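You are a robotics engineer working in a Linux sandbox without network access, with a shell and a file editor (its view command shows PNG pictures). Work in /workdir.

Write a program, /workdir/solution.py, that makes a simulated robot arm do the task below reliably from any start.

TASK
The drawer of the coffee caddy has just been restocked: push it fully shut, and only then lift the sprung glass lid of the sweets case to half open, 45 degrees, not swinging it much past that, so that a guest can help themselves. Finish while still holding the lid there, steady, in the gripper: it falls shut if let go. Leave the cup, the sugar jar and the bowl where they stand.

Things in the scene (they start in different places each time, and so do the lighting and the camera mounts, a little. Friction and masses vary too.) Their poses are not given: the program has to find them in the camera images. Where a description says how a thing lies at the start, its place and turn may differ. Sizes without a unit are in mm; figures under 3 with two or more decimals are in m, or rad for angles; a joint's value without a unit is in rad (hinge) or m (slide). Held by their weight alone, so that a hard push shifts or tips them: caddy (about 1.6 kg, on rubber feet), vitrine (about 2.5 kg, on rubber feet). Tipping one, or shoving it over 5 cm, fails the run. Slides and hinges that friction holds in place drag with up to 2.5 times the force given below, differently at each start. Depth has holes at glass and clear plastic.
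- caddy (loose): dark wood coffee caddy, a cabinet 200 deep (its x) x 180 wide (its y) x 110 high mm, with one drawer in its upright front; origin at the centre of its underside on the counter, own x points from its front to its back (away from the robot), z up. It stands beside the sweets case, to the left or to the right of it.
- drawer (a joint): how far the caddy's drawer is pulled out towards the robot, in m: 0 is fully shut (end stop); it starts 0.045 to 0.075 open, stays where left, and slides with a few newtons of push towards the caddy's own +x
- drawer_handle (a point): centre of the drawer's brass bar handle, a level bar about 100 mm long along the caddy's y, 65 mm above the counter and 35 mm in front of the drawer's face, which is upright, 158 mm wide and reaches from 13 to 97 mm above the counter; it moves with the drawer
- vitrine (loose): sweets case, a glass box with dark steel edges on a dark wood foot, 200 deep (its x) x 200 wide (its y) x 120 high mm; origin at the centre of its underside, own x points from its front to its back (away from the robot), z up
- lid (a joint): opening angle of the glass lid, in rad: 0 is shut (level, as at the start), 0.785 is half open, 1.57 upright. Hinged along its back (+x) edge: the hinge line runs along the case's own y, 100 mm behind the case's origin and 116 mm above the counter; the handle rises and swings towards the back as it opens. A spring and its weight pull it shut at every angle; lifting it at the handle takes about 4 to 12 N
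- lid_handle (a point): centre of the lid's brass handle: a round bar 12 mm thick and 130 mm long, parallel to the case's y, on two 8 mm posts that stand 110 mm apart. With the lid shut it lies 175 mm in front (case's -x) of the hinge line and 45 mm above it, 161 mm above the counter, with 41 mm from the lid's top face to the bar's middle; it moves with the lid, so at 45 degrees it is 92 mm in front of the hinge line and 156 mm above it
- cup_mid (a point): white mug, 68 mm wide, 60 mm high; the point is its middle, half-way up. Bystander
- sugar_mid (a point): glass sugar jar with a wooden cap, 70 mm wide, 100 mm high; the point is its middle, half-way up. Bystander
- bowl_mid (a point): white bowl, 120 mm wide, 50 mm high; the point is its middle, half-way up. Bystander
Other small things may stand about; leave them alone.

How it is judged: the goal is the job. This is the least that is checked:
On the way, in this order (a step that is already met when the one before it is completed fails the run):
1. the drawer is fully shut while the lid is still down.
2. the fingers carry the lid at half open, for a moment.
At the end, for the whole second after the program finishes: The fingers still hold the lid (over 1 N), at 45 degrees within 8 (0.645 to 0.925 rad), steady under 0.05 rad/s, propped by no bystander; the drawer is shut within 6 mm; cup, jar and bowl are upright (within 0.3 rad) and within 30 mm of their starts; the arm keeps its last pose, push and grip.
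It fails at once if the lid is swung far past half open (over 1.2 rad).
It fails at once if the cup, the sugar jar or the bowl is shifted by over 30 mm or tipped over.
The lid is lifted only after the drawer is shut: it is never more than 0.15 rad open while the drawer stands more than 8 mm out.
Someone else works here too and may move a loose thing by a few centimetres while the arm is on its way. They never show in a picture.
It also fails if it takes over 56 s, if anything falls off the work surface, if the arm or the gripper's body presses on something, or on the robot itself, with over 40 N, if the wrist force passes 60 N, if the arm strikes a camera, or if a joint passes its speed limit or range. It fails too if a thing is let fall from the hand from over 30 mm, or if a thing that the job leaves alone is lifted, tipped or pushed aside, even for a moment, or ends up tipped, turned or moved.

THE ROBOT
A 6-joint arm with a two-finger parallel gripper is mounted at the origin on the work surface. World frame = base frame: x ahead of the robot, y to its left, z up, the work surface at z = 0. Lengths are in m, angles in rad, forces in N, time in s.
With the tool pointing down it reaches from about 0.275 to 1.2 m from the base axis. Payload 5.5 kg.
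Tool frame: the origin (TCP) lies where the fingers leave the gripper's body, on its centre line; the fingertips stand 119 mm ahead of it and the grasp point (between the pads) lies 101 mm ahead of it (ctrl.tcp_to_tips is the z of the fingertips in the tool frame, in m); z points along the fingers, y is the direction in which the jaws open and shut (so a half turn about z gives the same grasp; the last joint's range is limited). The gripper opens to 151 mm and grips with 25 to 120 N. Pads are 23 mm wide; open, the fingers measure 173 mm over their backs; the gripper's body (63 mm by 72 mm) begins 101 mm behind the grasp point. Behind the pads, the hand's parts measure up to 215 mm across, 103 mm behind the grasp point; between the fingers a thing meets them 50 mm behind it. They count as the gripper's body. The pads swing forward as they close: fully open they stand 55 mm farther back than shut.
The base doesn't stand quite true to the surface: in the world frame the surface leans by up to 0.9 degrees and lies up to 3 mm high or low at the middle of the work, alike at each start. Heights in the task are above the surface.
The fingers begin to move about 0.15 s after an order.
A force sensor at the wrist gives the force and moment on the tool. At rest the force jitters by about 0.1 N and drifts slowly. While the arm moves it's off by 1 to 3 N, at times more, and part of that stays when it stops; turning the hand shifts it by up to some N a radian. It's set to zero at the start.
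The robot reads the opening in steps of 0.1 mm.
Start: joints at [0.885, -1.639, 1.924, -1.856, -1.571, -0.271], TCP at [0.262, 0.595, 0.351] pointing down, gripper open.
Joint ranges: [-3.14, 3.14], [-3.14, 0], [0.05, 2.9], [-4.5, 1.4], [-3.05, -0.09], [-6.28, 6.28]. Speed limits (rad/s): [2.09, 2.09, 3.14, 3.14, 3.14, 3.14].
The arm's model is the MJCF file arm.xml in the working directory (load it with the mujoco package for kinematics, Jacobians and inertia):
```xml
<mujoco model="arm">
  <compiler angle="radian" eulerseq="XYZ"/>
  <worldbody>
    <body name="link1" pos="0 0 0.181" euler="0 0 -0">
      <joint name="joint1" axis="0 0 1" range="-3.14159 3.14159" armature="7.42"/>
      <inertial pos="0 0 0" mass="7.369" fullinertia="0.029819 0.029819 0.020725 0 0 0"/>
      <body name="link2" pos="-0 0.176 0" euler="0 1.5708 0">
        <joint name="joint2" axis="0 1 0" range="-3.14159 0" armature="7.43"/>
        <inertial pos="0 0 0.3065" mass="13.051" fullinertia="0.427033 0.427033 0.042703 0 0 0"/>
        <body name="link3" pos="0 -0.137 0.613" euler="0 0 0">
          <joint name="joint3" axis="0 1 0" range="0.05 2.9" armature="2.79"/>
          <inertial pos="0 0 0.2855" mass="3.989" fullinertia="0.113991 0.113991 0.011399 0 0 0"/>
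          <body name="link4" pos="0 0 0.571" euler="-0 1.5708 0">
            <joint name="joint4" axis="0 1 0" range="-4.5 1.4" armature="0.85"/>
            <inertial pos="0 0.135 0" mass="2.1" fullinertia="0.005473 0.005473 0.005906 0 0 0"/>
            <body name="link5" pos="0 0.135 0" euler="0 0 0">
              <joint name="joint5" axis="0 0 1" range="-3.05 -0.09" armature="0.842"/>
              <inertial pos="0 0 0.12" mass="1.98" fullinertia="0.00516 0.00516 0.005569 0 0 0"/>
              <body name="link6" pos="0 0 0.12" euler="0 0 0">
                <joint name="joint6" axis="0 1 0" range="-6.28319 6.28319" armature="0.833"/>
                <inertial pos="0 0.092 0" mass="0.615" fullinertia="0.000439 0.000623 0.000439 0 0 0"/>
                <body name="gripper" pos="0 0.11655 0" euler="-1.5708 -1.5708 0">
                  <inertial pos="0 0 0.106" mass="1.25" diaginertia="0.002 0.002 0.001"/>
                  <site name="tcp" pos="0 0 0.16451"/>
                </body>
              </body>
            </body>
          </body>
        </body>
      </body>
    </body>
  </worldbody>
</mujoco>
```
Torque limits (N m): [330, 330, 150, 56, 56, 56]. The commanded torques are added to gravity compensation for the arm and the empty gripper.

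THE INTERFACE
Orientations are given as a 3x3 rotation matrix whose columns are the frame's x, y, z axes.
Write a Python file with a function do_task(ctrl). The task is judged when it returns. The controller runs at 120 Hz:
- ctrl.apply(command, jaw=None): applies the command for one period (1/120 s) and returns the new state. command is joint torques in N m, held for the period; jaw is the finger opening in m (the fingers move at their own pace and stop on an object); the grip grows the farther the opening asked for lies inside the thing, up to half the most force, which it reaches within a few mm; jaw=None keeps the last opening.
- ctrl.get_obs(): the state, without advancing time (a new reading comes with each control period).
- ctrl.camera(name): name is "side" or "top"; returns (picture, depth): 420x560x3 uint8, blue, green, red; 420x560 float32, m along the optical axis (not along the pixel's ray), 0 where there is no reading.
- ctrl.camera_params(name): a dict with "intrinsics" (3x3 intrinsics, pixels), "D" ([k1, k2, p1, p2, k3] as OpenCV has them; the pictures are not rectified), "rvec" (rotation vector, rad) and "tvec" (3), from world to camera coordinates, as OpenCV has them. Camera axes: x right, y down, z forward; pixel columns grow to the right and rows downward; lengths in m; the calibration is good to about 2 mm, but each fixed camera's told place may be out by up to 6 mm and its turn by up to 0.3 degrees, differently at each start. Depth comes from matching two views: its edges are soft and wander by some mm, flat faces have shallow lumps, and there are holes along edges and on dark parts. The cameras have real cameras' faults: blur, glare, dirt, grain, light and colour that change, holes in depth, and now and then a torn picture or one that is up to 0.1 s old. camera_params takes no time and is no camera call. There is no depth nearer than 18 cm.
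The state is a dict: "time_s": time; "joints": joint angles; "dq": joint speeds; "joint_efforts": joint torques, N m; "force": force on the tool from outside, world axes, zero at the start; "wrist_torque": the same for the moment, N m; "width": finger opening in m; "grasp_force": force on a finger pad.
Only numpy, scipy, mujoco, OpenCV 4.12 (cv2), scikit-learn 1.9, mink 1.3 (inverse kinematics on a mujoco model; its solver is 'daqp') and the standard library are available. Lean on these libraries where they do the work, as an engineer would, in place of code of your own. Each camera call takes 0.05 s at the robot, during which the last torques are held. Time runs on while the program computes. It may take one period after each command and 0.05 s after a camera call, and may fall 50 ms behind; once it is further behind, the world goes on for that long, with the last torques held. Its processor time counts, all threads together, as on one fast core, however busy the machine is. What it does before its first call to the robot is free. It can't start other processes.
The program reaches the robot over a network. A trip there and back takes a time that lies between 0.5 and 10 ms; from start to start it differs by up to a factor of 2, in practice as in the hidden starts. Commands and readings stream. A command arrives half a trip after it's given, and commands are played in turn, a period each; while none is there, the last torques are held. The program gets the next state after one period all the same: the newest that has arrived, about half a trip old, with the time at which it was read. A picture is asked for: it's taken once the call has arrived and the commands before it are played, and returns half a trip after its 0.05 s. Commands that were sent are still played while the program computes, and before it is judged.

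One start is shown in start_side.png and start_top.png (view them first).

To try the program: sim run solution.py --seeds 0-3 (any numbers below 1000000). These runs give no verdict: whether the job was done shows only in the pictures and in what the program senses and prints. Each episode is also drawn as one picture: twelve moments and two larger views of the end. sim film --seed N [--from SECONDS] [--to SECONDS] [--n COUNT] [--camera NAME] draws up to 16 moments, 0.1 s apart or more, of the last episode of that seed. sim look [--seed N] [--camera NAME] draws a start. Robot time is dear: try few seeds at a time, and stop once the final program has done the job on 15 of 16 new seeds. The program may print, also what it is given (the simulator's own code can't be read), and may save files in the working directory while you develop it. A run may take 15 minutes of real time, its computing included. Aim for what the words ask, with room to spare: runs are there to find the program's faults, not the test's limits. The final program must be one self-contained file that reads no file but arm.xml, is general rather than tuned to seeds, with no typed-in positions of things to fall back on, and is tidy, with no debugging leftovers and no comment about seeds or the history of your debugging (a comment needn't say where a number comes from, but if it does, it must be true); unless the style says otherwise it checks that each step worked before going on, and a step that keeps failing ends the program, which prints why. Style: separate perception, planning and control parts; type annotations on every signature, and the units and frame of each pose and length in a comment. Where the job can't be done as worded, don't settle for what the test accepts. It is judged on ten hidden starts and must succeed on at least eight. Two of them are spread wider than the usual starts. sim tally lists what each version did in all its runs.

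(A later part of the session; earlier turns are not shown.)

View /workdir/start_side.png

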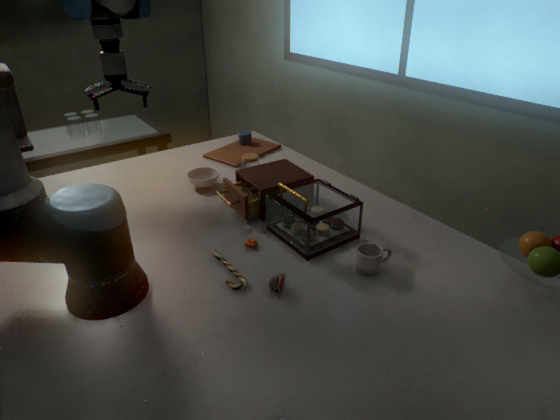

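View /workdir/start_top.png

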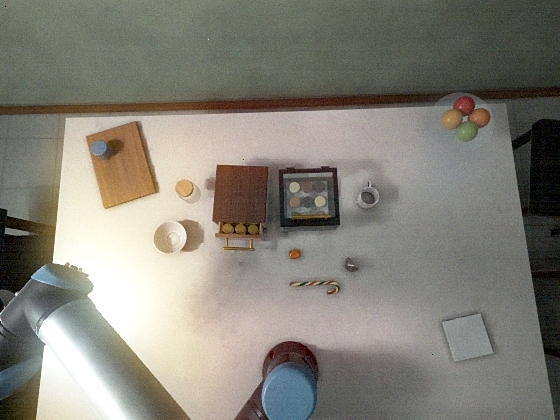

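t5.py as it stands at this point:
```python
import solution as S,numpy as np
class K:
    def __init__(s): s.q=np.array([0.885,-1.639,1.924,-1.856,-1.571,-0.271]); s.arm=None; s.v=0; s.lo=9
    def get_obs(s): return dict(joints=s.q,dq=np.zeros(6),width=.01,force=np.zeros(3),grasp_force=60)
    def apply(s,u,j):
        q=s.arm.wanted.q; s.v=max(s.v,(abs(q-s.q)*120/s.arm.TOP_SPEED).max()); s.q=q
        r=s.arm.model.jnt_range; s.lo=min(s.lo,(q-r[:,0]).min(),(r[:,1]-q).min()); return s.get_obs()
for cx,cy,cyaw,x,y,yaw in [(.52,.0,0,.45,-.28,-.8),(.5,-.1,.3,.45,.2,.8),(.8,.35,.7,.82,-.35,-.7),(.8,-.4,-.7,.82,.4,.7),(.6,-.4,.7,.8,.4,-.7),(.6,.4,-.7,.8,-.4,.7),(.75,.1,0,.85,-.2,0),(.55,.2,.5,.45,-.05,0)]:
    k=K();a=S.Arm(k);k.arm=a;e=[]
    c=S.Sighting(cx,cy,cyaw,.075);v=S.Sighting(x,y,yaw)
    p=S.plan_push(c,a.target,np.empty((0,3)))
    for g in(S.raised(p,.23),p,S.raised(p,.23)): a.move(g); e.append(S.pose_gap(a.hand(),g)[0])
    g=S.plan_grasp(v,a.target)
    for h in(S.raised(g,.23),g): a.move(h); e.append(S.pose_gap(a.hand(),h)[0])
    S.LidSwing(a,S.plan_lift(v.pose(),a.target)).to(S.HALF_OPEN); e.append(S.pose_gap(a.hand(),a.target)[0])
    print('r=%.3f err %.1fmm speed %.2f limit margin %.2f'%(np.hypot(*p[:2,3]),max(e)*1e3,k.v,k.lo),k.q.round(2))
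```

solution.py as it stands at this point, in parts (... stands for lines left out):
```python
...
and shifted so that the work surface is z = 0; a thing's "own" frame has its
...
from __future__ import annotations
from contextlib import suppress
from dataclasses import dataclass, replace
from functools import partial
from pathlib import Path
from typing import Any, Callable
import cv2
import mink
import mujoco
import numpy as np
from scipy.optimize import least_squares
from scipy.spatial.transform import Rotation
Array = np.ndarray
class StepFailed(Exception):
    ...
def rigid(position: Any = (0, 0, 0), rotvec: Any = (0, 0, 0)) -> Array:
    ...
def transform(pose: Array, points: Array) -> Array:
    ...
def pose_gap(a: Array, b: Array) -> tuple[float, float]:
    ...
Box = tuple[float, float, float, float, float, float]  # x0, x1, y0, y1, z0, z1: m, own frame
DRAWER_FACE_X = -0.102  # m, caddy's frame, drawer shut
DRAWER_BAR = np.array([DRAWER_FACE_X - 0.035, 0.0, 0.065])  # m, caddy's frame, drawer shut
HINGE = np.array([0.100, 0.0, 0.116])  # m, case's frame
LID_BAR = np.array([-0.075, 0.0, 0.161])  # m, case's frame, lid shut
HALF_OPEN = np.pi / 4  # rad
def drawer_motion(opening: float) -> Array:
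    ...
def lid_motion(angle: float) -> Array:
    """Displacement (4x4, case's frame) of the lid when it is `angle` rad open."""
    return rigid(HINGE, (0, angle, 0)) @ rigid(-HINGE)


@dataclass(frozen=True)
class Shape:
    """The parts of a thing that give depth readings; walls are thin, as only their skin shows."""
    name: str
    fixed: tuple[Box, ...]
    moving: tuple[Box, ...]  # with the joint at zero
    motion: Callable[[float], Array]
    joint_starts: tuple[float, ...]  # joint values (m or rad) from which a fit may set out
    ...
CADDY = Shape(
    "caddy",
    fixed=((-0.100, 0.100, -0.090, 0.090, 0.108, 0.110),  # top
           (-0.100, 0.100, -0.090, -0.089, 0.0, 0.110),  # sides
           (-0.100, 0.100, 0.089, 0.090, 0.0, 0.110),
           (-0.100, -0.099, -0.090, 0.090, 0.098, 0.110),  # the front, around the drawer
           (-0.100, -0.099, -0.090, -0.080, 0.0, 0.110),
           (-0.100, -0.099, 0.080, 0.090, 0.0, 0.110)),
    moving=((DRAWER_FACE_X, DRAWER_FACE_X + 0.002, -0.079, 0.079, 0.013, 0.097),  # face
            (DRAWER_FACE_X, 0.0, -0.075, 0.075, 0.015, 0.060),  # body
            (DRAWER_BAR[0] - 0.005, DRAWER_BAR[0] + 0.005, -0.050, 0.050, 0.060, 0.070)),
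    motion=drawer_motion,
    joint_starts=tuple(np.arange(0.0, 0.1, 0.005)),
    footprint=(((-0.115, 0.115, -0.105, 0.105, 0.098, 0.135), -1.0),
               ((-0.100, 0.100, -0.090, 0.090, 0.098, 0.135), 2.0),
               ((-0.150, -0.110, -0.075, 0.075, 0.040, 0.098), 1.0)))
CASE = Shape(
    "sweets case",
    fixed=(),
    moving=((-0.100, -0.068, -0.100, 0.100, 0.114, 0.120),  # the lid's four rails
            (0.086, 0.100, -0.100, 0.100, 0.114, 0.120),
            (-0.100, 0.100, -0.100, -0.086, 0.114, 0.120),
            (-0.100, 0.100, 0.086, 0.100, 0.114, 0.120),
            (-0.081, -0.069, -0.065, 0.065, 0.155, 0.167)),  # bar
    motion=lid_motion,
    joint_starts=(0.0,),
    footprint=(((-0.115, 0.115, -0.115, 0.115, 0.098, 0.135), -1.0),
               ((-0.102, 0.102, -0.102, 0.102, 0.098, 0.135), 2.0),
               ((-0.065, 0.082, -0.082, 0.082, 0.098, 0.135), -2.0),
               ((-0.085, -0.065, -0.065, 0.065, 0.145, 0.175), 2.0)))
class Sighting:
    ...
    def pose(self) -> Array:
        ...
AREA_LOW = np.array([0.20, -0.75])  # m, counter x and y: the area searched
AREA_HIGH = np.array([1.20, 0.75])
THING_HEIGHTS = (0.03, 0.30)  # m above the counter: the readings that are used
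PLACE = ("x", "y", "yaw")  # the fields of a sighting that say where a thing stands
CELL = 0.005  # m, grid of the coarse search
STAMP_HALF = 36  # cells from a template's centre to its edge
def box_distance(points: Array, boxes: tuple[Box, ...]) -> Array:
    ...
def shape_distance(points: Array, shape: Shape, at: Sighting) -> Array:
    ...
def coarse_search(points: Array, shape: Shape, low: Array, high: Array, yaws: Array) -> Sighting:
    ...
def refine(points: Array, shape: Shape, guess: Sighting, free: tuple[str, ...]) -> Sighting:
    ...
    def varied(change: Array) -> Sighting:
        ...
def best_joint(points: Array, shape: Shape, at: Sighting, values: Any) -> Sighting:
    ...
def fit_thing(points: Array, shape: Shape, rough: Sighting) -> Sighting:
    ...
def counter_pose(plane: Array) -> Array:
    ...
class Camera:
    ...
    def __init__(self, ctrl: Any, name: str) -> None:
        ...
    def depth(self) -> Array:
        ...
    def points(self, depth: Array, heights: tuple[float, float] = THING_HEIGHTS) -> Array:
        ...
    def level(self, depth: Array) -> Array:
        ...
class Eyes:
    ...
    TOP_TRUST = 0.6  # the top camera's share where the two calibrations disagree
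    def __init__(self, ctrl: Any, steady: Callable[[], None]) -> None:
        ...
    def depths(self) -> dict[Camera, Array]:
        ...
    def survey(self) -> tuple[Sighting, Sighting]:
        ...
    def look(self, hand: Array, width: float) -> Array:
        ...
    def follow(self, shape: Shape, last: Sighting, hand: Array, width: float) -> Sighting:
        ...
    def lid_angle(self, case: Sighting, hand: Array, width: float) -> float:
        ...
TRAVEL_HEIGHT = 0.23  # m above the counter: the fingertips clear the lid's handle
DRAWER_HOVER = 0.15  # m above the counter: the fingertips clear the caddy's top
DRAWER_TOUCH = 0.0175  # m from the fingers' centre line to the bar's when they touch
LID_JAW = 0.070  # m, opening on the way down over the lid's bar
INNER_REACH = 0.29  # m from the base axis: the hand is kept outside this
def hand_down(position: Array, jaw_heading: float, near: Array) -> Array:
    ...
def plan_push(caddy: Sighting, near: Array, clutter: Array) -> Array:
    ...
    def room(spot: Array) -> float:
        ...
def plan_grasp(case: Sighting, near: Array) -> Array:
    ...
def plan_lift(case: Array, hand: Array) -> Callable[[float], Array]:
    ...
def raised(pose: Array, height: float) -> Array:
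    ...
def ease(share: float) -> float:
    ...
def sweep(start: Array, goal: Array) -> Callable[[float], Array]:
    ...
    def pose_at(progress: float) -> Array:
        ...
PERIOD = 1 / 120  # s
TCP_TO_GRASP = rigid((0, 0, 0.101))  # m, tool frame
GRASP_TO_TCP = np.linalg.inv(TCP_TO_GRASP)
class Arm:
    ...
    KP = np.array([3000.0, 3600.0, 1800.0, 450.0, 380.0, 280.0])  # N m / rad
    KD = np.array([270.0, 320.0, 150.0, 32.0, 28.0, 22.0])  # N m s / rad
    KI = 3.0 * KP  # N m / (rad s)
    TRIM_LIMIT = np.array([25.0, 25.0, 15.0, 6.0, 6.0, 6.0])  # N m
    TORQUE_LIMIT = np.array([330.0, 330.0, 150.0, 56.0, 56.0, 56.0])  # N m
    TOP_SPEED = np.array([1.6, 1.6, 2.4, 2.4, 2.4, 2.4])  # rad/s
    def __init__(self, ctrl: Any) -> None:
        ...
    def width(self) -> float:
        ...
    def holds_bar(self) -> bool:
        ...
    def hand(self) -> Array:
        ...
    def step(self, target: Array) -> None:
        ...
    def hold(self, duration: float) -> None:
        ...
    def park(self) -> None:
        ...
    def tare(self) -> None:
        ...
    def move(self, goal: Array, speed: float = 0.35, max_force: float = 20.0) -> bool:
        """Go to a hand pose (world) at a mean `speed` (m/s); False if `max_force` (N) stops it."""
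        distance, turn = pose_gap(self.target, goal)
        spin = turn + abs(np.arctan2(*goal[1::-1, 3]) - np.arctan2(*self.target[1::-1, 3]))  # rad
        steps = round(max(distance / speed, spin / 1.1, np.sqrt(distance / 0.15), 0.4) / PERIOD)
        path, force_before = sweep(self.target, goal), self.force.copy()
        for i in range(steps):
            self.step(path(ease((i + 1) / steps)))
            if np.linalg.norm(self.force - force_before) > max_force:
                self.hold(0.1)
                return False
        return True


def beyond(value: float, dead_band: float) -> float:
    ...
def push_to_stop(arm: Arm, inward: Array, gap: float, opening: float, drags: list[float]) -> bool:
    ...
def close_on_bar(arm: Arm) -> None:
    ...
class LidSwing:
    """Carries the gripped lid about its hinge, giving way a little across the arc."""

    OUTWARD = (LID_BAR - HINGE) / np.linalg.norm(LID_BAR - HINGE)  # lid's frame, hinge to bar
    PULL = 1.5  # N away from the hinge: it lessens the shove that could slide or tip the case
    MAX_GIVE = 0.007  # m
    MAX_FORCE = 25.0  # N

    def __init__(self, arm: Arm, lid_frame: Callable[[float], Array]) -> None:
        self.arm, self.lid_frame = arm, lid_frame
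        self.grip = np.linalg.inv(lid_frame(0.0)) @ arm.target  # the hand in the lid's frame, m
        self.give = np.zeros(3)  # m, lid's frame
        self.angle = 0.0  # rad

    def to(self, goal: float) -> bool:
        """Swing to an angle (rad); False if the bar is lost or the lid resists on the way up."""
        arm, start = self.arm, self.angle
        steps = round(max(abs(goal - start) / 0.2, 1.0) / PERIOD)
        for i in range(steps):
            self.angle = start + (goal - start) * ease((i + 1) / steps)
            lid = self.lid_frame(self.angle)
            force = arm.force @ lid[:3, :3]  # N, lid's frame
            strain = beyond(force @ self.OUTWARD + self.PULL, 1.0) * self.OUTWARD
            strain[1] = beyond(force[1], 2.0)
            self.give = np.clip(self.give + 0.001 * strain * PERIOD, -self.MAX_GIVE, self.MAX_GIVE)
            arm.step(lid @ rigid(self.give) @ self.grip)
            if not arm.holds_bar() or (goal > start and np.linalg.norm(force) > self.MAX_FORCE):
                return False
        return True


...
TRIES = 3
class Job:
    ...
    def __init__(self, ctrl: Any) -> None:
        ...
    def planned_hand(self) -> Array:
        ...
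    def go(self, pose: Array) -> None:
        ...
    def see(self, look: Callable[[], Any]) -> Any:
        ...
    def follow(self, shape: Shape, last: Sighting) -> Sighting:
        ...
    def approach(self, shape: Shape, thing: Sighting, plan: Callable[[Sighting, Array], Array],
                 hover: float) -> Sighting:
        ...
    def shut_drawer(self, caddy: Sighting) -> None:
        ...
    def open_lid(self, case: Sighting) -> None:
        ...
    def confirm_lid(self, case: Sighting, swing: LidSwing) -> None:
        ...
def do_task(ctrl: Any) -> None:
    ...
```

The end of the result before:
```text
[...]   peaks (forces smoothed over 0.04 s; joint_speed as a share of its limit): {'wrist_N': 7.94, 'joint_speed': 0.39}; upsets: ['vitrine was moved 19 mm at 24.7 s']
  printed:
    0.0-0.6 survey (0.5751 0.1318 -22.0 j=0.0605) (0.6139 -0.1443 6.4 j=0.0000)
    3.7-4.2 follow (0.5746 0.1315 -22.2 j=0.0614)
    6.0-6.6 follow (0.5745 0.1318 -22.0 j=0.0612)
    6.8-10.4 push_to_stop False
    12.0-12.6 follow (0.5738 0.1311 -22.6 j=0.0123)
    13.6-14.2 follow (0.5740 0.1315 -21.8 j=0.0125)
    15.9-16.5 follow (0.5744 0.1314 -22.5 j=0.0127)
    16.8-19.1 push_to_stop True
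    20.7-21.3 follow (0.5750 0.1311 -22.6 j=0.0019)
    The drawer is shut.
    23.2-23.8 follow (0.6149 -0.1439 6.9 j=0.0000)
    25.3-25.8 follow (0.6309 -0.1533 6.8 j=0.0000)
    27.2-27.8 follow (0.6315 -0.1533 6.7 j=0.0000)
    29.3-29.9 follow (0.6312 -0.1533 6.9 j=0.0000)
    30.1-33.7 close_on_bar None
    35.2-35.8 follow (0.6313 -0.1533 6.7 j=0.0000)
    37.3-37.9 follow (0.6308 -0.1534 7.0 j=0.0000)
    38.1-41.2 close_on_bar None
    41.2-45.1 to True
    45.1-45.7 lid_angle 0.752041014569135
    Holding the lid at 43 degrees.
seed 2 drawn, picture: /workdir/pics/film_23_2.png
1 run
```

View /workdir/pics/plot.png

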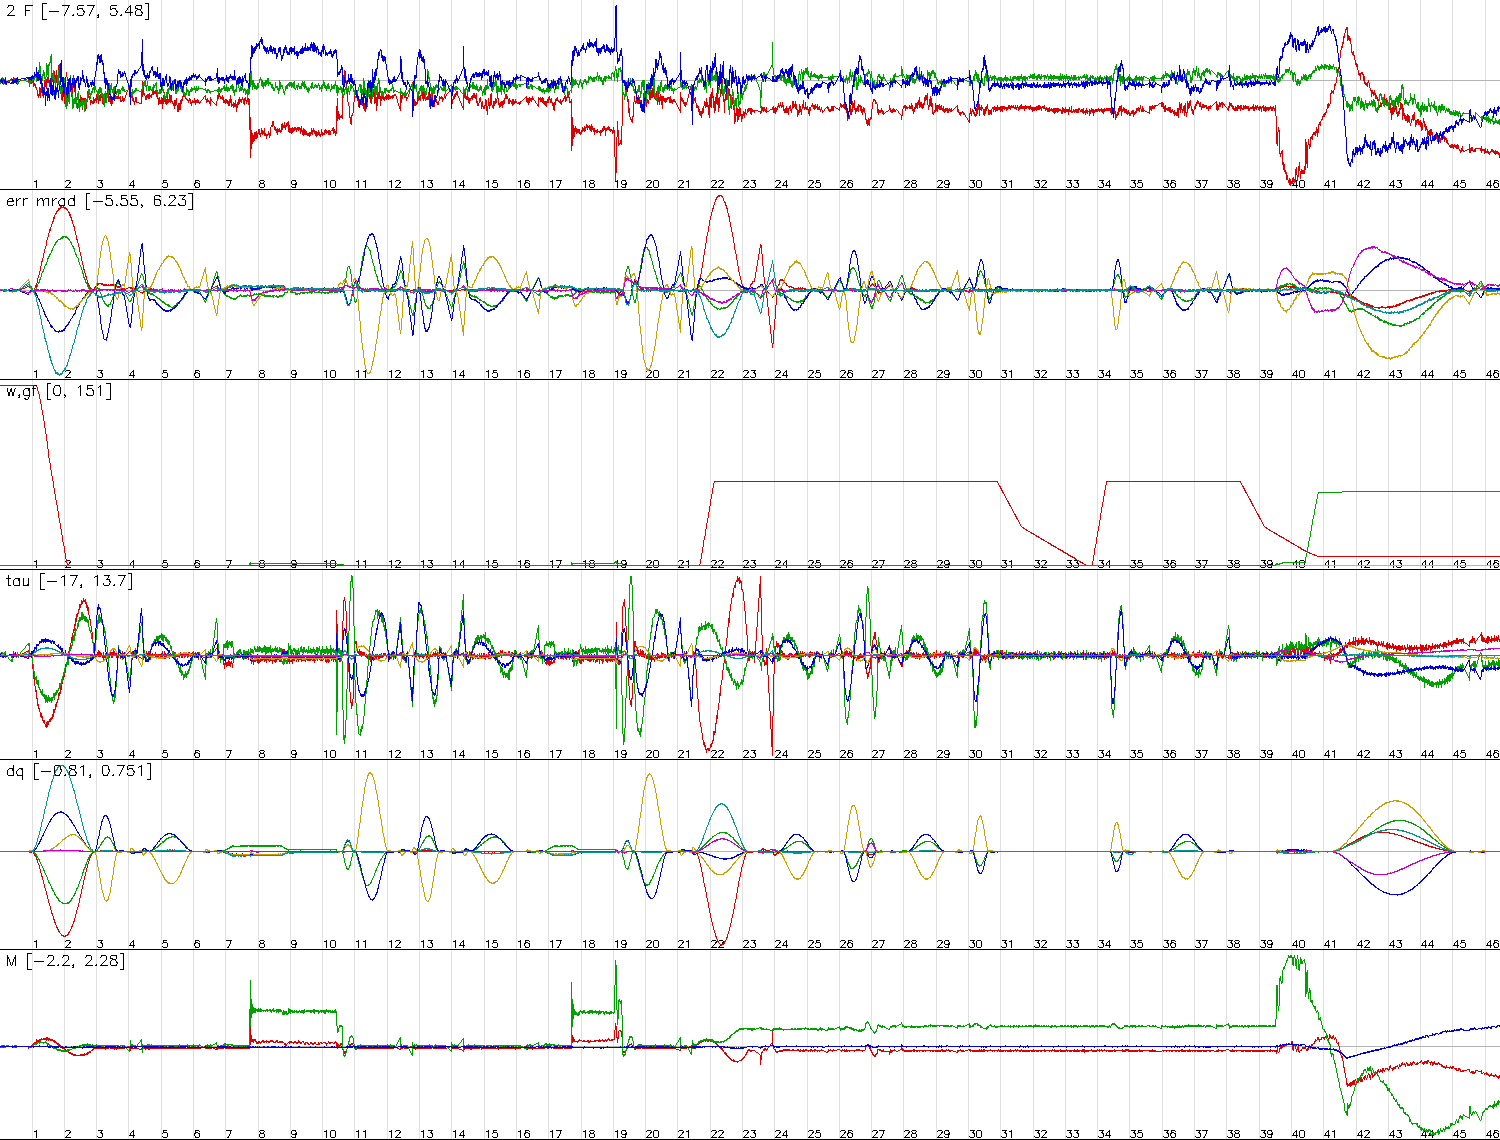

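```bash
cd /workdir; python - <<'E'
s=open('solution.py').read()
a=s.index("        spin = turn +");b=s.index("        path, force_before")
s=s[:a]+'''        swing = abs(np.arctan2(goal[1, 3], goal[0, 3])
                    - np.arctan2(self.target[1, 3], self.target[0, 3]))  # rad about the base
        duration = max(distance / speed, swing / 0.6, (turn + swing) / 1.1, np.sqrt(distance / 0.15))
        steps = round(max(duration, 0.4) / PERIOD)
'''+s[b:]
s=s.replace('''    def to(self, goal''','''    def to(self, goal''').replace('''lid_frame: Callable[[float], Array]) -> None:
''','''lid_frame: Callable[[float], Array]) -> None:
        """`lid_frame` gives the lid's frame (4x4, m, world) by its angle (rad)."""
''')
s=s.replace('''        """The parts of a thing''','''        """The parts of a thing''')
open('solution.py','w').write(s)
E
python t5.py; cat solution.py
```

```text
r=0.277 err 0.0mm speed 0.86 limit margin 0.24 [-0.86 -1.34  1.6  -1.06 -1.61 -1.61]
r=0.309 err 0.0mm speed 0.93 limit margin 0.27 [ 0.32 -1.41  1.7  -1.13 -1.9   1.22]
r=0.631 err 0.0mm speed 0.54 limit margin 0.73 [-0.62 -0.9   0.9  -1.08 -1.53 -1.5 ]
r=0.647 err 0.0mm speed 0.86 limit margin 0.76 [ 0.34 -0.86  0.82 -1.08 -1.74 -1.9 ]
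r=0.695 err 0.0mm speed 0.70 limit margin 0.85 [ 0.11 -1.08  1.21 -1.35 -1.23 -0.82]
r=0.695 err 0.0mm speed 0.85 limit margin 0.85 [-0.47 -1.09  1.24 -1.52 -2.01 -2.69]
r=0.503 err 0.0mm speed 0.84 limit margin 0.52 [-0.36 -0.94  0.96 -1.13 -1.73 -1.89]
r=0.333 err 0.0mm speed 0.82 limit margin 0.29 [-0.31 -1.45  1.74 -1.1  -1.79 -1.79]
"""Shut the coffee caddy's drawer, then hold the sweets case's lid half open.

Lengths are in m, angles in rad, forces in N and times in s throughout.
Frames: "world" is the robot's base frame; "counter" is the world frame tilted
and shifted so that the work surface is z = 0; a thing's "own" frame has its
origin at the centre of its underside, x from its front to its back and z up.
"""
from __future__ import annotations

from contextlib import suppress
from dataclasses import dataclass, replace
from functools import partial
from pathlib import Path
from typing import Any, Callable

import cv2
import mink
import mujoco
import numpy as np
from scipy.optimize import least_squares
from scipy.spatial.transform import Rotation

Array = np.ndarray


class StepFailed(Exception):
    """A step did not work; the message says why."""


def rigid(position: Any = (0, 0, 0), rotvec: Any = (0, 0, 0)) -> Array:
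    """4x4 pose from a position (m) and a rotation vector (rad) in the parent frame."""
    pose = np.eye(4)
    pose[:3, :3] = cv2.Rodrigues(np.asarray(rotvec, float))[0]
    pose[:3, 3] = position
    return pose


def transform(pose: Array, points: Array) -> Array:
    """Points (m) of a 4x4 pose's own frame, expressed in its parent frame."""
    return points @ pose[:3, :3].T + pose[:3, 3]


def pose_gap(a: Array, b: Array) -> tuple[float, float]:
    """Distance (m) and turn (rad) between two poses (4x4) of one frame."""
    turn = Rotation.from_matrix(b[:3, :3] @ a[:3, :3].T).magnitude()
    return float(np.linalg.norm(b[:3, 3] - a[:3, 3])), float(turn)


# ---------------------------------------------------------------- the things

Box = tuple[float, float, float, float, float, float]  # x0, x1, y0, y1, z0, z1: m, own frame

DRAWER_FACE_X = -0.102  # m, caddy's frame, drawer shut
DRAWER_BAR = np.array([DRAWER_FACE_X - 0.035, 0.0, 0.065])  # m, caddy's frame, drawer shut
HINGE = np.array([0.100, 0.0, 0.116])  # m, case's frame
LID_BAR = np.array([-0.075, 0.0, 0.161])  # m, case's frame, lid shut
HALF_OPEN = np.pi / 4  # rad


def drawer_motion(opening: float) -> Array:
    """Displacement (4x4, caddy's frame) of the drawer when it is `opening` m out."""
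    return rigid((-opening, 0, 0))


def lid_motion(angle: float) -> Array:
    """Displacement (4x4, case's frame) of the lid when it is `angle` rad open."""
    return rigid(HINGE, (0, angle, 0)) @ rigid(-HINGE)


@dataclass(frozen=True)
class Shape:
    """The parts of a thing that give depth readings; walls are thin, as only their skin shows."""
    name: str
    fixed: tuple[Box, ...]
    moving: tuple[Box, ...]  # with the joint at zero
    motion: Callable[[float], Array]
    joint_starts: tuple[float, ...]  # joint values (m or rad) from which a fit may set out
    footprint: tuple[tuple[Box, float], ...]  # regions filled (weight > 0) or empty (< 0)


CADDY = Shape(
    "caddy",
    fixed=((-0.100, 0.100, -0.090, 0.090, 0.108, 0.110),  # top
           (-0.100, 0.100, -0.090, -0.089, 0.0, 0.110),  # sides
           (-0.100, 0.100, 0.089, 0.090, 0.0, 0.110),
           (-0.100, -0.099, -0.090, 0.090, 0.098, 0.110),  # the front, around the drawer
           (-0.100, -0.099, -0.090, -0.080, 0.0, 0.110),
           (-0.100, -0.099, 0.080, 0.090, 0.0, 0.110)),
    moving=((DRAWER_FACE_X, DRAWER_FACE_X + 0.002, -0.079, 0.079, 0.013, 0.097),  # face
            (DRAWER_FACE_X, 0.0, -0.075, 0.075, 0.015, 0.060),  # body
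            (DRAWER_BAR[0] - 0.005, DRAWER_BAR[0] + 0.005, -0.050, 0.050, 0.060, 0.070)),
    motion=drawer_motion,
    joint_starts=tuple(np.arange(0.0, 0.1, 0.005)),
    footprint=(((-0.115, 0.115, -0.105, 0.105, 0.098, 0.135), -1.0),
               ((-0.100, 0.100, -0.090, 0.090, 0.098, 0.135), 2.0),
               ((-0.150, -0.110, -0.075, 0.075, 0.040, 0.098), 1.0)))

CASE = Shape(
    "sweets case",
    fixed=(),
    moving=((-0.100, -0.068, -0.100, 0.100, 0.114, 0.120),  # the lid's four rails
            (0.086, 0.100, -0.100, 0.100, 0.114, 0.120),
            (-0.100, 0.100, -0.100, -0.086, 0.114, 0.120),
            (-0.100, 0.100, 0.086, 0.100, 0.114, 0.120),
            (-0.081, -0.069, -0.065, 0.065, 0.155, 0.167)),  # bar
    motion=lid_motion,
    joint_starts=(0.0,),
    footprint=(((-0.115, 0.115, -0.115, 0.115, 0.098, 0.135), -1.0),
               ((-0.102, 0.102, -0.102, 0.102, 0.098, 0.135), 2.0),
               ((-0.065, 0.082, -0.082, 0.082, 0.098, 0.135), -2.0),
               ((-0.085, -0.065, -0.065, 0.065, 0.145, 0.175), 2.0)))


@dataclass(frozen=True)
class Sighting:
    """Where a thing stands and how far its joint is open."""
    x: float  # m, counter frame
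    y: float  # m, counter frame
    yaw: float  # rad, about the counter's z
    joint: float = 0.0  # m (drawer) or rad (lid)

    def pose(self) -> Array:
        """The thing's own frame in the counter frame (4x4, m)."""
        return rigid((self.x, self.y, 0), (0, 0, self.yaw))


# ---------------------------------------------------------------- perception

AREA_LOW = np.array([0.20, -0.75])  # m, counter x and y: the area searched
AREA_HIGH = np.array([1.20, 0.75])
THING_HEIGHTS = (0.03, 0.30)  # m above the counter: the readings that are used
PLACE = ("x", "y", "yaw")  # the fields of a sighting that say where a thing stands
CELL = 0.005  # m, grid of the coarse search
STAMP_HALF = 36  # cells from a template's centre to its edge


def box_distance(points: Array, boxes: tuple[Box, ...]) -> Array:
    """Signed distance (m) from points to the union of boxes, all in one frame."""
    distance = np.full(len(points), np.inf)
    for box in boxes:
        x, y, z = (np.maximum(box[2 * i] - points[:, i], points[:, i] - box[2 * i + 1])
                   for i in range(3))
        outside = np.sqrt(sum(np.maximum(d, 0) ** 2 for d in (x, y, z)))
        distance = np.minimum(distance, outside + np.minimum(np.maximum(np.maximum(x, y), z), 0))
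    return distance


def shape_distance(points: Array, shape: Shape, at: Sighting) -> Array:
    """Signed distance (m) from points (counter frame) to a thing's surface."""
    own = transform(np.linalg.inv(at.pose()), points)
    moved_back = transform(shape.motion(-at.joint), own)
    return np.minimum(box_distance(own, shape.fixed), box_distance(moved_back, shape.moving))


def coarse_search(points: Array, shape: Shape, low: Array, high: Array, yaws: Array) -> Sighting:
    """Best footprint match with the origin between `low` and `high` (m, counter frame)."""
    corner = low - STAMP_HALF * CELL
    size = np.round((high - low) / CELL).astype(int) + 2 * STAMP_HALF + 1
    cells = np.round((points[:, :2] - corner) / CELL).astype(int)
    inside = np.all((cells >= 0) & (cells < size), axis=1)
    bands = {box[4:] for box, _ in shape.footprint}
    filled = {}
    for band in bands:
        filled[band] = np.zeros(size, np.float32)
        filled[band][tuple(cells[inside & (points[:, 2] > band[0]) & (points[:, 2] < band[1])].T)] = 1
    u, v = np.mgrid[-STAMP_HALF:STAMP_HALF + 1, -STAMP_HALF:STAMP_HALF + 1] * CELL
    matches = []
    for yaw in yaws:
        x, y = np.cos(yaw) * u + np.sin(yaw) * v, np.cos(yaw) * v - np.sin(yaw) * u
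        stamps = {band: np.zeros(u.shape, np.float32) for band in bands}
        for box, weight in shape.footprint:
            stamps[box[4:]][(x > box[0]) & (x < box[1]) & (y > box[2]) & (y < box[3])] += weight
        score = sum(cv2.matchTemplate(filled[b], stamps[b], cv2.TM_CCORR) for b in bands)
        best = np.array(np.unravel_index(score.argmax(), score.shape))
        matches.append((score.max(), Sighting(*(low + best * CELL), yaw)))
    return max(matches, key=lambda match: match[0])[1]


def refine(points: Array, shape: Shape, guess: Sighting, free: tuple[str, ...]) -> Sighting:
    """Robust fit of the `free` fields of a sighting to points (m, counter frame)."""
    near = points[np.abs(shape_distance(points, shape, guess)) < 0.02]
    if len(near) < 150:
        raise StepFailed(f"the {shape.name} is not in view")
    near = near[::1 + len(near) // 4000]

    def varied(change: Array) -> Sighting:
        return replace(guess, **{k: getattr(guess, k) + c for k, c in zip(free, change)})

    fit = least_squares(lambda change: shape_distance(near, shape, varied(change)),
                        np.zeros(len(free)), loss="cauchy", f_scale=0.004, ftol=1e-4, max_nfev=25)
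    return varied(fit.x)


def best_joint(points: Array, shape: Shape, at: Sighting, values: Any) -> Sighting:
    """The sighting with whichever joint value (m or rad) explains the most points."""
    near = points[np.hypot(points[:, 0] - at.x, points[:, 1] - at.y) < 0.26]
    near = near[::1 + len(near) // 3000]
    return max((replace(at, joint=value) for value in values),
               key=lambda s: np.exp(-(shape_distance(near, shape, s) / 0.005) ** 2).sum())


def fit_thing(points: Array, shape: Shape, rough: Sighting) -> Sighting:
    """Turn a coarse match into an exact one, from points (m, counter frame)."""
    found = best_joint(points, shape, rough, shape.joint_starts)
    found = refine(points, shape, found, PLACE)
    if len(shape.joint_starts) == 1:
        return refine(points, shape, found, PLACE)
    return refine(points, shape, best_joint(points, shape, found, shape.joint_starts), PLACE + ("joint",))


def counter_pose(plane: Array) -> Array:
    """The counter frame in the world frame (4x4, m) for the plane z = a x + b y + c."""
    return rigid((0, 0, plane[2]), (plane[1], -plane[0], 0))


class Camera:
    """One fixed depth camera, giving points in the counter frame."""

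    def __init__(self, ctrl: Any, name: str) -> None:
        self.ctrl, self.name = ctrl, name
        params = ctrl.camera_params(name)
        rows, cols = np.mgrid[:420, :560]
        pixels = np.stack([cols, rows], -1).reshape(-1, 1, 2).astype(np.float32)
        flat = cv2.undistortPoints(pixels, params["intrinsics"], params["D"]).reshape(-1, 2)
        self.rays = np.c_[flat, np.ones(len(flat))]  # camera frame, at unit depth
        self.told_pose = np.linalg.inv(rigid(params["tvec"], params["rvec"]))  # m, world frame
        self.pose = self.told_pose.copy()  # m, counter frame once level() has run

    def depth(self) -> Array:
        """Median of three depth pictures (m, flattened), so that a torn one does no harm."""
        a, b, c = (self.ctrl.camera(self.name)[1].ravel() for _ in range(3))
        return np.maximum(np.minimum(a, b), np.minimum(np.maximum(a, b), c))

    def points(self, depth: Array, heights: tuple[float, float] = THING_HEIGHTS) -> Array:
        """Readings in the search area between two heights (m, in the frame of self.pose)."""
        height = depth * (self.rays @ self.pose[2, :3]) + self.pose[2, 3]
        keep = (depth > 0) & (height > heights[0]) & (height < heights[1])
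        points = transform(self.pose, self.rays[keep] * depth[keep, None])
        return points[np.all((points[:, :2] > AREA_LOW) & (points[:, :2] < AREA_HIGH), axis=1)]

    def level(self, depth: Array) -> Array:
        """Move to the counter frame; returns (a, b, c) of z = a x + b y + c (m, world frame)."""
        self.pose = self.told_pose
        points = self.points(depth, (-0.03, 0.03))[::8]
        if len(points) < 500:
            raise StepFailed(f"the {self.name} camera does not see the counter")
        terms = np.c_[points[:, :2], np.ones(len(points))]
        plane = least_squares(lambda p: terms @ p - points[:, 2], np.zeros(3), jac=lambda p: terms,
                              loss="cauchy", f_scale=0.004).x
        self.pose = np.linalg.inv(counter_pose(plane)) @ self.told_pose
        return plane


class Eyes:
    """Finds and follows the caddy and the case in both cameras' depth pictures."""

    TOP_TRUST = 0.6  # the top camera's share where the two calibrations disagree

    def __init__(self, ctrl: Any, steady: Callable[[], None]) -> None:
        """`steady` readies the arm for a spell without commands; it precedes each such spell."""
        self.top, self.side = Camera(ctrl, "top"), Camera(ctrl, "side")
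        self.steady = steady
        self.counter = np.eye(4)  # the counter frame in the world frame, m
        self.clutter = np.empty((0, 3))  # m, counter frame: what stands about, less the caddy

    def depths(self) -> dict[Camera, Array]:
        """A fresh depth picture (m) from each camera."""
        depths = {}
        for camera in (self.top, self.side):
            self.steady()
            depths[camera] = camera.depth()
        return depths

    def survey(self) -> tuple[Sighting, Sighting]:
        """With the arm out of view: find the counter, caddy and case, and align the cameras."""
        depths = self.depths()
        self.counter = counter_pose(np.mean([c.level(d) for c, d in depths.items()], axis=0))
        top, side = (c.points(d) for c, d in depths.items())
        found, gaps = [], []
        for shape in (CADDY, CASE):
            rough = coarse_search(np.vstack([top, side]), shape, AREA_LOW, AREA_HIGH,
                                  np.radians(np.arange(-72, 73, 6)))
            found.append(fit_thing(top, shape, rough))
            aside = refine(side, shape, refine(side, shape, found[-1], PLACE), PLACE)
            gaps.append([aside.x - found[-1].x, aside.y - found[-1].y, 0.0])
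        if pose_gap(found[0].pose(), found[1].pose())[0] < 0.17:
            raise StepFailed("the caddy and the sweets case cannot be told apart")
        gap = np.mean(gaps, axis=0)  # m, counter frame: side camera's view less the top one's
        shift = (1 - self.TOP_TRUST) * gap
        self.top.pose[:3, 3] += shift
        self.side.pose[:3, 3] += shift - gap
        self.clutter = top[shape_distance(top, CADDY, found[0]) > 0.04] + shift
        caddy, case = (replace(s, x=s.x + shift[0], y=s.y + shift[1]) for s in found)
        return caddy, case

    def look(self, hand: Array, width: float) -> Array:
        """Both cameras' points (m, counter frame) less the hand's (4x4, world; opening in m)."""
        points = np.vstack([c.points(d) for c, d in self.depths().items()])
        local = transform(np.linalg.inv(hand) @ self.counter, points)
        half_span = width / 2 + 0.025 + np.clip(-local[:, 2], 0, 0.1)
        return points[(np.abs(local[:, 0]) > 0.028) | (np.abs(local[:, 1]) > half_span)
                      | (local[:, 2] > 0.03)]
< truncated lines 311-401 >
...ypot(x, y), np.arctan2(y, x), z] for x, y, z in (start[:3, 3], goal[:3, 3])])
    turn = Rotation.from_matrix(goal[:3, :3] @ start[:3, :3].T).as_rotvec()

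    def pose_at(progress: float) -> Array:
        radius, bearing, z = ends[0] + progress * (ends[1] - ends[0])
        pose = rigid(rotvec=progress * turn) @ start
        pose[:3, 3] = radius * np.cos(bearing), radius * np.sin(bearing), z
        return pose

    return pose_at


# ---------------------------------------------------------------- control

PERIOD = 1 / 120  # s
TCP_TO_GRASP = rigid((0, 0, 0.101))  # m, tool frame
GRASP_TO_TCP = np.linalg.inv(TCP_TO_GRASP)


class Arm:
    """Tracks hand poses (4x4, m, world frame) with inverse kinematics and a joint servo."""

    KP = np.array([3000.0, 3600.0, 1800.0, 450.0, 380.0, 280.0])  # N m / rad
    KD = np.array([270.0, 320.0, 150.0, 32.0, 28.0, 22.0])  # N m s / rad
    KI = 3.0 * KP  # N m / (rad s)
    TRIM_LIMIT = np.array([25.0, 25.0, 15.0, 6.0, 6.0, 6.0])  # N m
    TORQUE_LIMIT = np.array([330.0, 330.0, 150.0, 56.0, 56.0, 56.0])  # N m
    TOP_SPEED = np.array([1.6, 1.6, 2.4, 2.4, 2.4, 2.4])  # rad/s

    def __init__(self, ctrl: Any) -> None:
        self.model = mujoco.MjModel.from_xml_path(str(Path(__file__).with_name("arm.xml")))
        self.model.opt.gravity[:] = 0  # the robot makes up for gravity itself
        self.data = mujoco.MjData(self.model)
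        self.task = mink.FrameTask("tcp", "site", position_cost=1.0, orientation_cost=0.5)
        self.limits = [mink.ConfigurationLimit(self.model)]
        self.ctrl = ctrl
        self.state = ctrl.get_obs()
        self.wanted = mink.Configuration(self.model, np.array(self.state["joints"]))
        self.wanted_speed = np.zeros(6)  # rad/s
        self.wanted_accel = np.zeros(6)  # rad/s^2
        self.trim = np.zeros(6)  # N m, the servo's integral part
        self.target = self.hand()  # the last hand pose asked for
        self.jaw = float(self.state["width"])  # m, the opening asked for
        self.force_zero = np.zeros(3)  # N, world axes
        self.force = np.zeros(3)  # N, world axes: on the hand, smoothed, since the last tare

    @property
    def width(self) -> float:
        """The measured finger opening, m."""
        return float(self.state["width"])

    def holds_bar(self) -> bool:
        """Whether the fingers are pressing on something about as thick as the lid's bar."""
        return 0.004 < self.width < 0.018 and self.state["grasp_force"] > 15

    def hand(self) -> Array:
        """The measured hand pose (4x4, m, world frame)."""
        self.data.qpos[:] = self.state["joints"]
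        mujoco.mj_kinematics(self.model, self.data)
        pose = rigid(self.data.site("tcp").xpos)
        pose[:3, :3] = self.data.site("tcp").xmat.reshape(3, 3)
        return pose @ TCP_TO_GRASP

    def step(self, target: Array) -> None:
        """Servo for one period towards a hand pose (4x4, m, world frame)."""
        self.target = target
        self.task.set_target(mink.SE3.from_matrix(target @ GRASP_TO_TCP))
        speed = mink.solve_ik(self.wanted, [self.task], PERIOD, "daqp", 1e-6, limits=self.limits)
        speed /= max(1.0, np.max(np.abs(speed) / self.TOP_SPEED))
        error = self.wanted.q - self.state["joints"]
        self.wanted.integrate_inplace(speed, PERIOD)
        accel = np.clip((speed - self.wanted_speed) / PERIOD, -6, 6)
        self.wanted_accel += 0.4 * (accel - self.wanted_accel)
        self.wanted_speed = speed
        self.data.qpos[:], self.data.qvel[:] = self.wanted.q, speed
        self.data.qacc[:] = self.wanted_accel
        mujoco.mj_inverse(self.model, self.data)
        calm = 1 / (1 + (np.abs(speed).max() / 0.25) ** 2)  # keeps fast moves from winding up the trim
        self.trim += calm * self.KI * error * PERIOD
        self.trim = np.clip(self.trim, -self.TRIM_LIMIT, self.TRIM_LIMIT)
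        torque = (self.data.qfrc_inverse + self.trim + self.KP * error
                  + self.KD * (speed - self.state["dq"]))
        self.state = self.ctrl.apply(np.clip(torque, -self.TORQUE_LIMIT, self.TORQUE_LIMIT), self.jaw)
        self.force += 0.3 * (self.state["force"] - self.force_zero - self.force)

    def hold(self, duration: float) -> None:
        """Keep the last pose for a while (s)."""
        self.state = self.ctrl.get_obs()
        for _ in range(round(duration / PERIOD)):
            self.step(self.target)

    def park(self) -> None:
        """Settle, then leave a torque without feedback, which is safe to hold through a pause."""
        self.hold(0.2)
        self.state = self.ctrl.apply(self.trim, self.jaw)

    def tare(self) -> None:
        """Take the present force as zero; the hand must be at rest and free."""
        self.hold(0.1)
        self.force_zero = self.force_zero + self.force
        self.force = np.zeros(3)

    def move(self, goal: Array, speed: float = 0.35, max_force: float = 20.0) -> bool:
        """Go to a hand pose (world) at a mean `speed` (m/s); False if `max_force` (N) stops it."""
        distance, turn = pose_gap(self.target, goal)
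        swing = abs(np.arctan2(goal[1, 3], goal[0, 3])
                    - np.arctan2(self.target[1, 3], self.target[0, 3]))  # rad about the base
        duration = max(distance / speed, swing / 0.6, (turn + swing) / 1.1, np.sqrt(distance / 0.15))
        steps = round(max(duration, 0.4) / PERIOD)
        path, force_before = sweep(self.target, goal), self.force.copy()
        for i in range(steps):
            self.step(path(ease((i + 1) / steps)))
            if np.linalg.norm(self.force - force_before) > max_force:
                self.hold(0.1)
                return False
        return True


def beyond(value: float, dead_band: float) -> float:
    """The part of a value that lies outside +-dead_band."""
    return value - float(np.clip(value, -dead_band, dead_band))


def push_to_stop(arm: Arm, inward: Array, gap: float, opening: float, drags: list[float]) -> bool:
    """Cross `gap` (m) along `inward` (world) and push a drawer `opening` (m) in.

    The caddy slides under little more than the drawer's drag, so the end stop is
    taken from a small rise over that drag, whose samples (N) gather in `drags`.
    Returns whether it was felt.
    """
    course = inward - [0, 0, 0.05]  # the fingers' friction then presses the caddy on its feet
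    arm.tare()
    start = arm.target
    travel, speed, touch, touched = 0.0, 0.0, gap, False  # m, m/s, m
    while (left := touch + opening - travel) > (-0.007 if touched else -0.014):
        push = -arm.force @ inward  # N
        if push > 1.2 and not touched:
            touched, touch = True, float(np.clip(travel, gap - 0.012, gap + 0.012))
        if left > 0.02 and push > 1.0:
            drags.append(push)
        if push > 15 or (left <= 0.02 and push > np.median(drags or [0.0]) + 2.2):
            return True
        speed += np.clip((0.03 if left > 0.012 else 0.01) - speed, -0.1 * PERIOD, 0.1 * PERIOD)
        travel += speed * PERIOD
        arm.step(rigid(travel * course) @ start)
    return False


def close_on_bar(arm: Arm) -> None:
    """Shut the fingers, giving way along the jaws so that the hand centres itself on the bar."""
    arm.tare()
    touched = False
    while arm.jaw > 0:
        jaws = arm.target[:3, 1]  # world axes
        shove = beyond(arm.force @ jaws, 0.5)  # N
        touched = touched or abs(shove) > 1.0
        pace = 0.016 if touched or arm.jaw < 0.032 else 0.05  # m/s
        arm.jaw = max(0.0, arm.jaw - pace * PERIOD)
        arm.step(rigid(np.clip(0.0025 * shove, -0.025, 0.025) * PERIOD * jaws) @ arm.target)
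    arm.hold(0.2)


class LidSwing:
    """Carries the gripped lid about its hinge, giving way a little across the arc."""

    OUTWARD = (LID_BAR - HINGE) / np.linalg.norm(LID_BAR - HINGE)  # lid's frame, hinge to bar
    PULL = 1.5  # N away from the hinge: it lessens the shove that could slide or tip the case
    MAX_GIVE = 0.007  # m
    MAX_FORCE = 25.0  # N

    def __init__(self, arm: Arm, lid_frame: Callable[[float], Array]) -> None:
        """`lid_frame` gives the lid's frame (4x4, m, world) by its angle (rad)."""
        self.arm, self.lid_frame = arm, lid_frame
        self.grip = np.linalg.inv(lid_frame(0.0)) @ arm.target  # the hand in the lid's frame, m
        self.give = np.zeros(3)  # m, lid's frame
        self.angle = 0.0  # rad

    def to(self, goal: float) -> bool:
        """Swing to an angle (rad); False if the bar is lost or the lid resists on the way up."""
        arm, start = self.arm, self.angle
        steps = round(max(abs(goal - start) / 0.2, 1.0) / PERIOD)
        for i in range(steps):
            self.angle = start + (goal - start) * ease((i + 1) / steps)
            lid = self.lid_frame(self.angle)
            force = arm.force @ lid[:3, :3]  # N, lid's frame
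            strain = beyond(force @ self.OUTWARD + self.PULL, 1.0) * self.OUTWARD
            strain[1] = beyond(force[1], 2.0)
            self.give = np.clip(self.give + 0.001 * strain * PERIOD, -self.MAX_GIVE, self.MAX_GIVE)
            arm.step(lid @ rigid(self.give) @ self.grip)
            if not arm.holds_bar() or (goal > start and np.linalg.norm(force) > self.MAX_FORCE):
                return False
        return True


# ---------------------------------------------------------------- the job

TRIES = 3


class Job:
    """The steps of the task, each one checked before the next."""

    def __init__(self, ctrl: Any) -> None:
        self.eyes = Eyes(ctrl, steady=lambda: self.arm.park())
        self.arm = Arm(ctrl)

    def planned_hand(self) -> Array:
        """The last hand pose asked for (4x4, m, counter frame)."""
        return np.linalg.inv(self.eyes.counter) @ self.arm.target

    def go(self, pose: Array) -> None:
        """Move through free space to a hand pose (4x4, m, counter frame)."""
        if not self.arm.move(self.eyes.counter @ pose):
            raise StepFailed("the hand met something on its way")
        if pose_gap(self.arm.hand(), self.arm.target)[0] > 0.02:
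            raise StepFailed("the arm cannot reach the place")

    def see(self, look: Callable[[], Any]) -> Any:
        """Look, again if the pictures are of no use, and take up the servo afterwards."""
        try:
            for _ in range(TRIES - 1):
                with suppress(StepFailed):
                    return look()
            return look()
        finally:
            self.arm.hold(0.1)

    def follow(self, shape: Shape, last: Sighting) -> Sighting:
        """Where a thing stands now (counter frame)."""
        return self.see(lambda: self.eyes.follow(shape, last, self.arm.hand(), self.arm.width))

    def approach(self, shape: Shape, thing: Sighting, plan: Callable[[Sighting, Array], Array],
                 hover: float) -> Sighting:
        """Come down on the planned pose from the height `hover` (m), following a moved thing."""
        for _ in range(2 * TRIES):
            self.go(raised(plan(thing, self.planned_hand()), hover))
            thing = self.follow(shape, thing)
            goal = plan(thing, self.planned_hand())
            if pose_gap(self.planned_hand(), raised(goal, hover))[0] > 0.008:
                self.go(raised(goal, hover))
            self.arm.tare()
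            if self.arm.move(self.eyes.counter @ goal, speed=0.06, max_force=6.0):
                before, thing = thing, self.follow(shape, thing)
                distance, turn = pose_gap(before.pose(), thing.pose())
                if distance < 0.008 and turn < 0.06:
                    return thing
            self.go(raised(self.planned_hand(), hover))
        raise StepFailed(f"the hand could not be placed at the {shape.name}")

    def shut_drawer(self, caddy: Sighting) -> None:
        """Push the drawer to its end stop and see that it is shut."""
        plan = partial(plan_push, clutter=self.eyes.clutter)
        drags: list[float] = []  # N
        stops_felt = 0
        self.arm.jaw = 0.0
        self.go(raised(plan(caddy, self.planned_hand()), TRAVEL_HEIGHT))
        for _ in range(TRIES):
            caddy = self.approach(CADDY, caddy, plan, DRAWER_HOVER)
            frame = self.eyes.counter @ caddy.pose()  # the caddy's frame in the world
            hand_x = transform(np.linalg.inv(frame), self.arm.target[:3, 3])[0]  # m, caddy's frame
            gap = DRAWER_BAR[0] - caddy.joint - DRAWER_TOUCH - hand_x
            stops_felt += push_to_stop(self.arm, frame[:3, 0], gap, caddy.joint, drags)
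            self.arm.hold(0.15)
            self.go(rigid(-0.02 * caddy.pose()[:3, 0]) @ self.planned_hand())
            self.go(raised(self.planned_hand(), TRAVEL_HEIGHT))
            caddy = self.follow(CADDY, caddy)
            # The surer the touch, the more of a reading is put down to the cameras' error.
            if caddy.joint < 0.003 * (1 + stops_felt):
                print("The drawer is shut.")
                return
        raise StepFailed(f"the drawer still looks {1000 * caddy.joint:.0f} mm open")

    def open_lid(self, case: Sighting) -> None:
        """Grip the lid's bar and lift it to half open, starting afresh if the grip fails."""
        self.arm.jaw = LID_JAW
        for _ in range(TRIES):
            case = self.approach(CASE, case, plan_grasp, TRAVEL_HEIGHT)
            close_on_bar(self.arm)
            if self.arm.holds_bar():
                swing = LidSwing(self.arm, plan_lift(self.eyes.counter @ case.pose(), self.arm.target))
                if swing.to(HALF_OPEN):
                    self.confirm_lid(case, swing)
                    return
                swing.to(0.0)
            self.arm.jaw = LID_JAW
            self.arm.hold(0.7)
            self.go(raised(self.planned_hand(), max(TRAVEL_HEIGHT, self.planned_hand()[2, 3])))
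        raise StepFailed("the lid could not be gripped and lifted")

    def confirm_lid(self, case: Sighting, swing: LidSwing) -> None:
        """See that the held lid is half open, making up for a small slip, and hold it still."""
        for _ in range(TRIES):
            angle = self.see(lambda: self.eyes.lid_angle(case, self.arm.hand(), self.arm.width))
            self.arm.hold(0.5)
            if not self.arm.holds_bar():
                raise StepFailed("the lid's bar slipped out of the fingers")
            if abs(angle - HALF_OPEN) < 0.06:
                print(f"Holding the lid at {np.degrees(angle):.0f} degrees.")
                return
            swing.to(np.clip(swing.angle + HALF_OPEN - angle, HALF_OPEN - 0.08, HALF_OPEN + 0.08))
        self.arm.hold(0.5)
        raise StepFailed(f"the lid is held, but seems to stand at {np.degrees(angle):.0f} degrees")


def do_task(ctrl: Any) -> None:
    """Shut the drawer, then hold the lid half open."""
    job = Job(ctrl)
    try:
        caddy, case = job.see(job.eyes.survey)
        job.shut_drawer(caddy)
        job.open_lid(case)
    except StepFailed as reason:
        print(f"Stopped: {reason}.")
```

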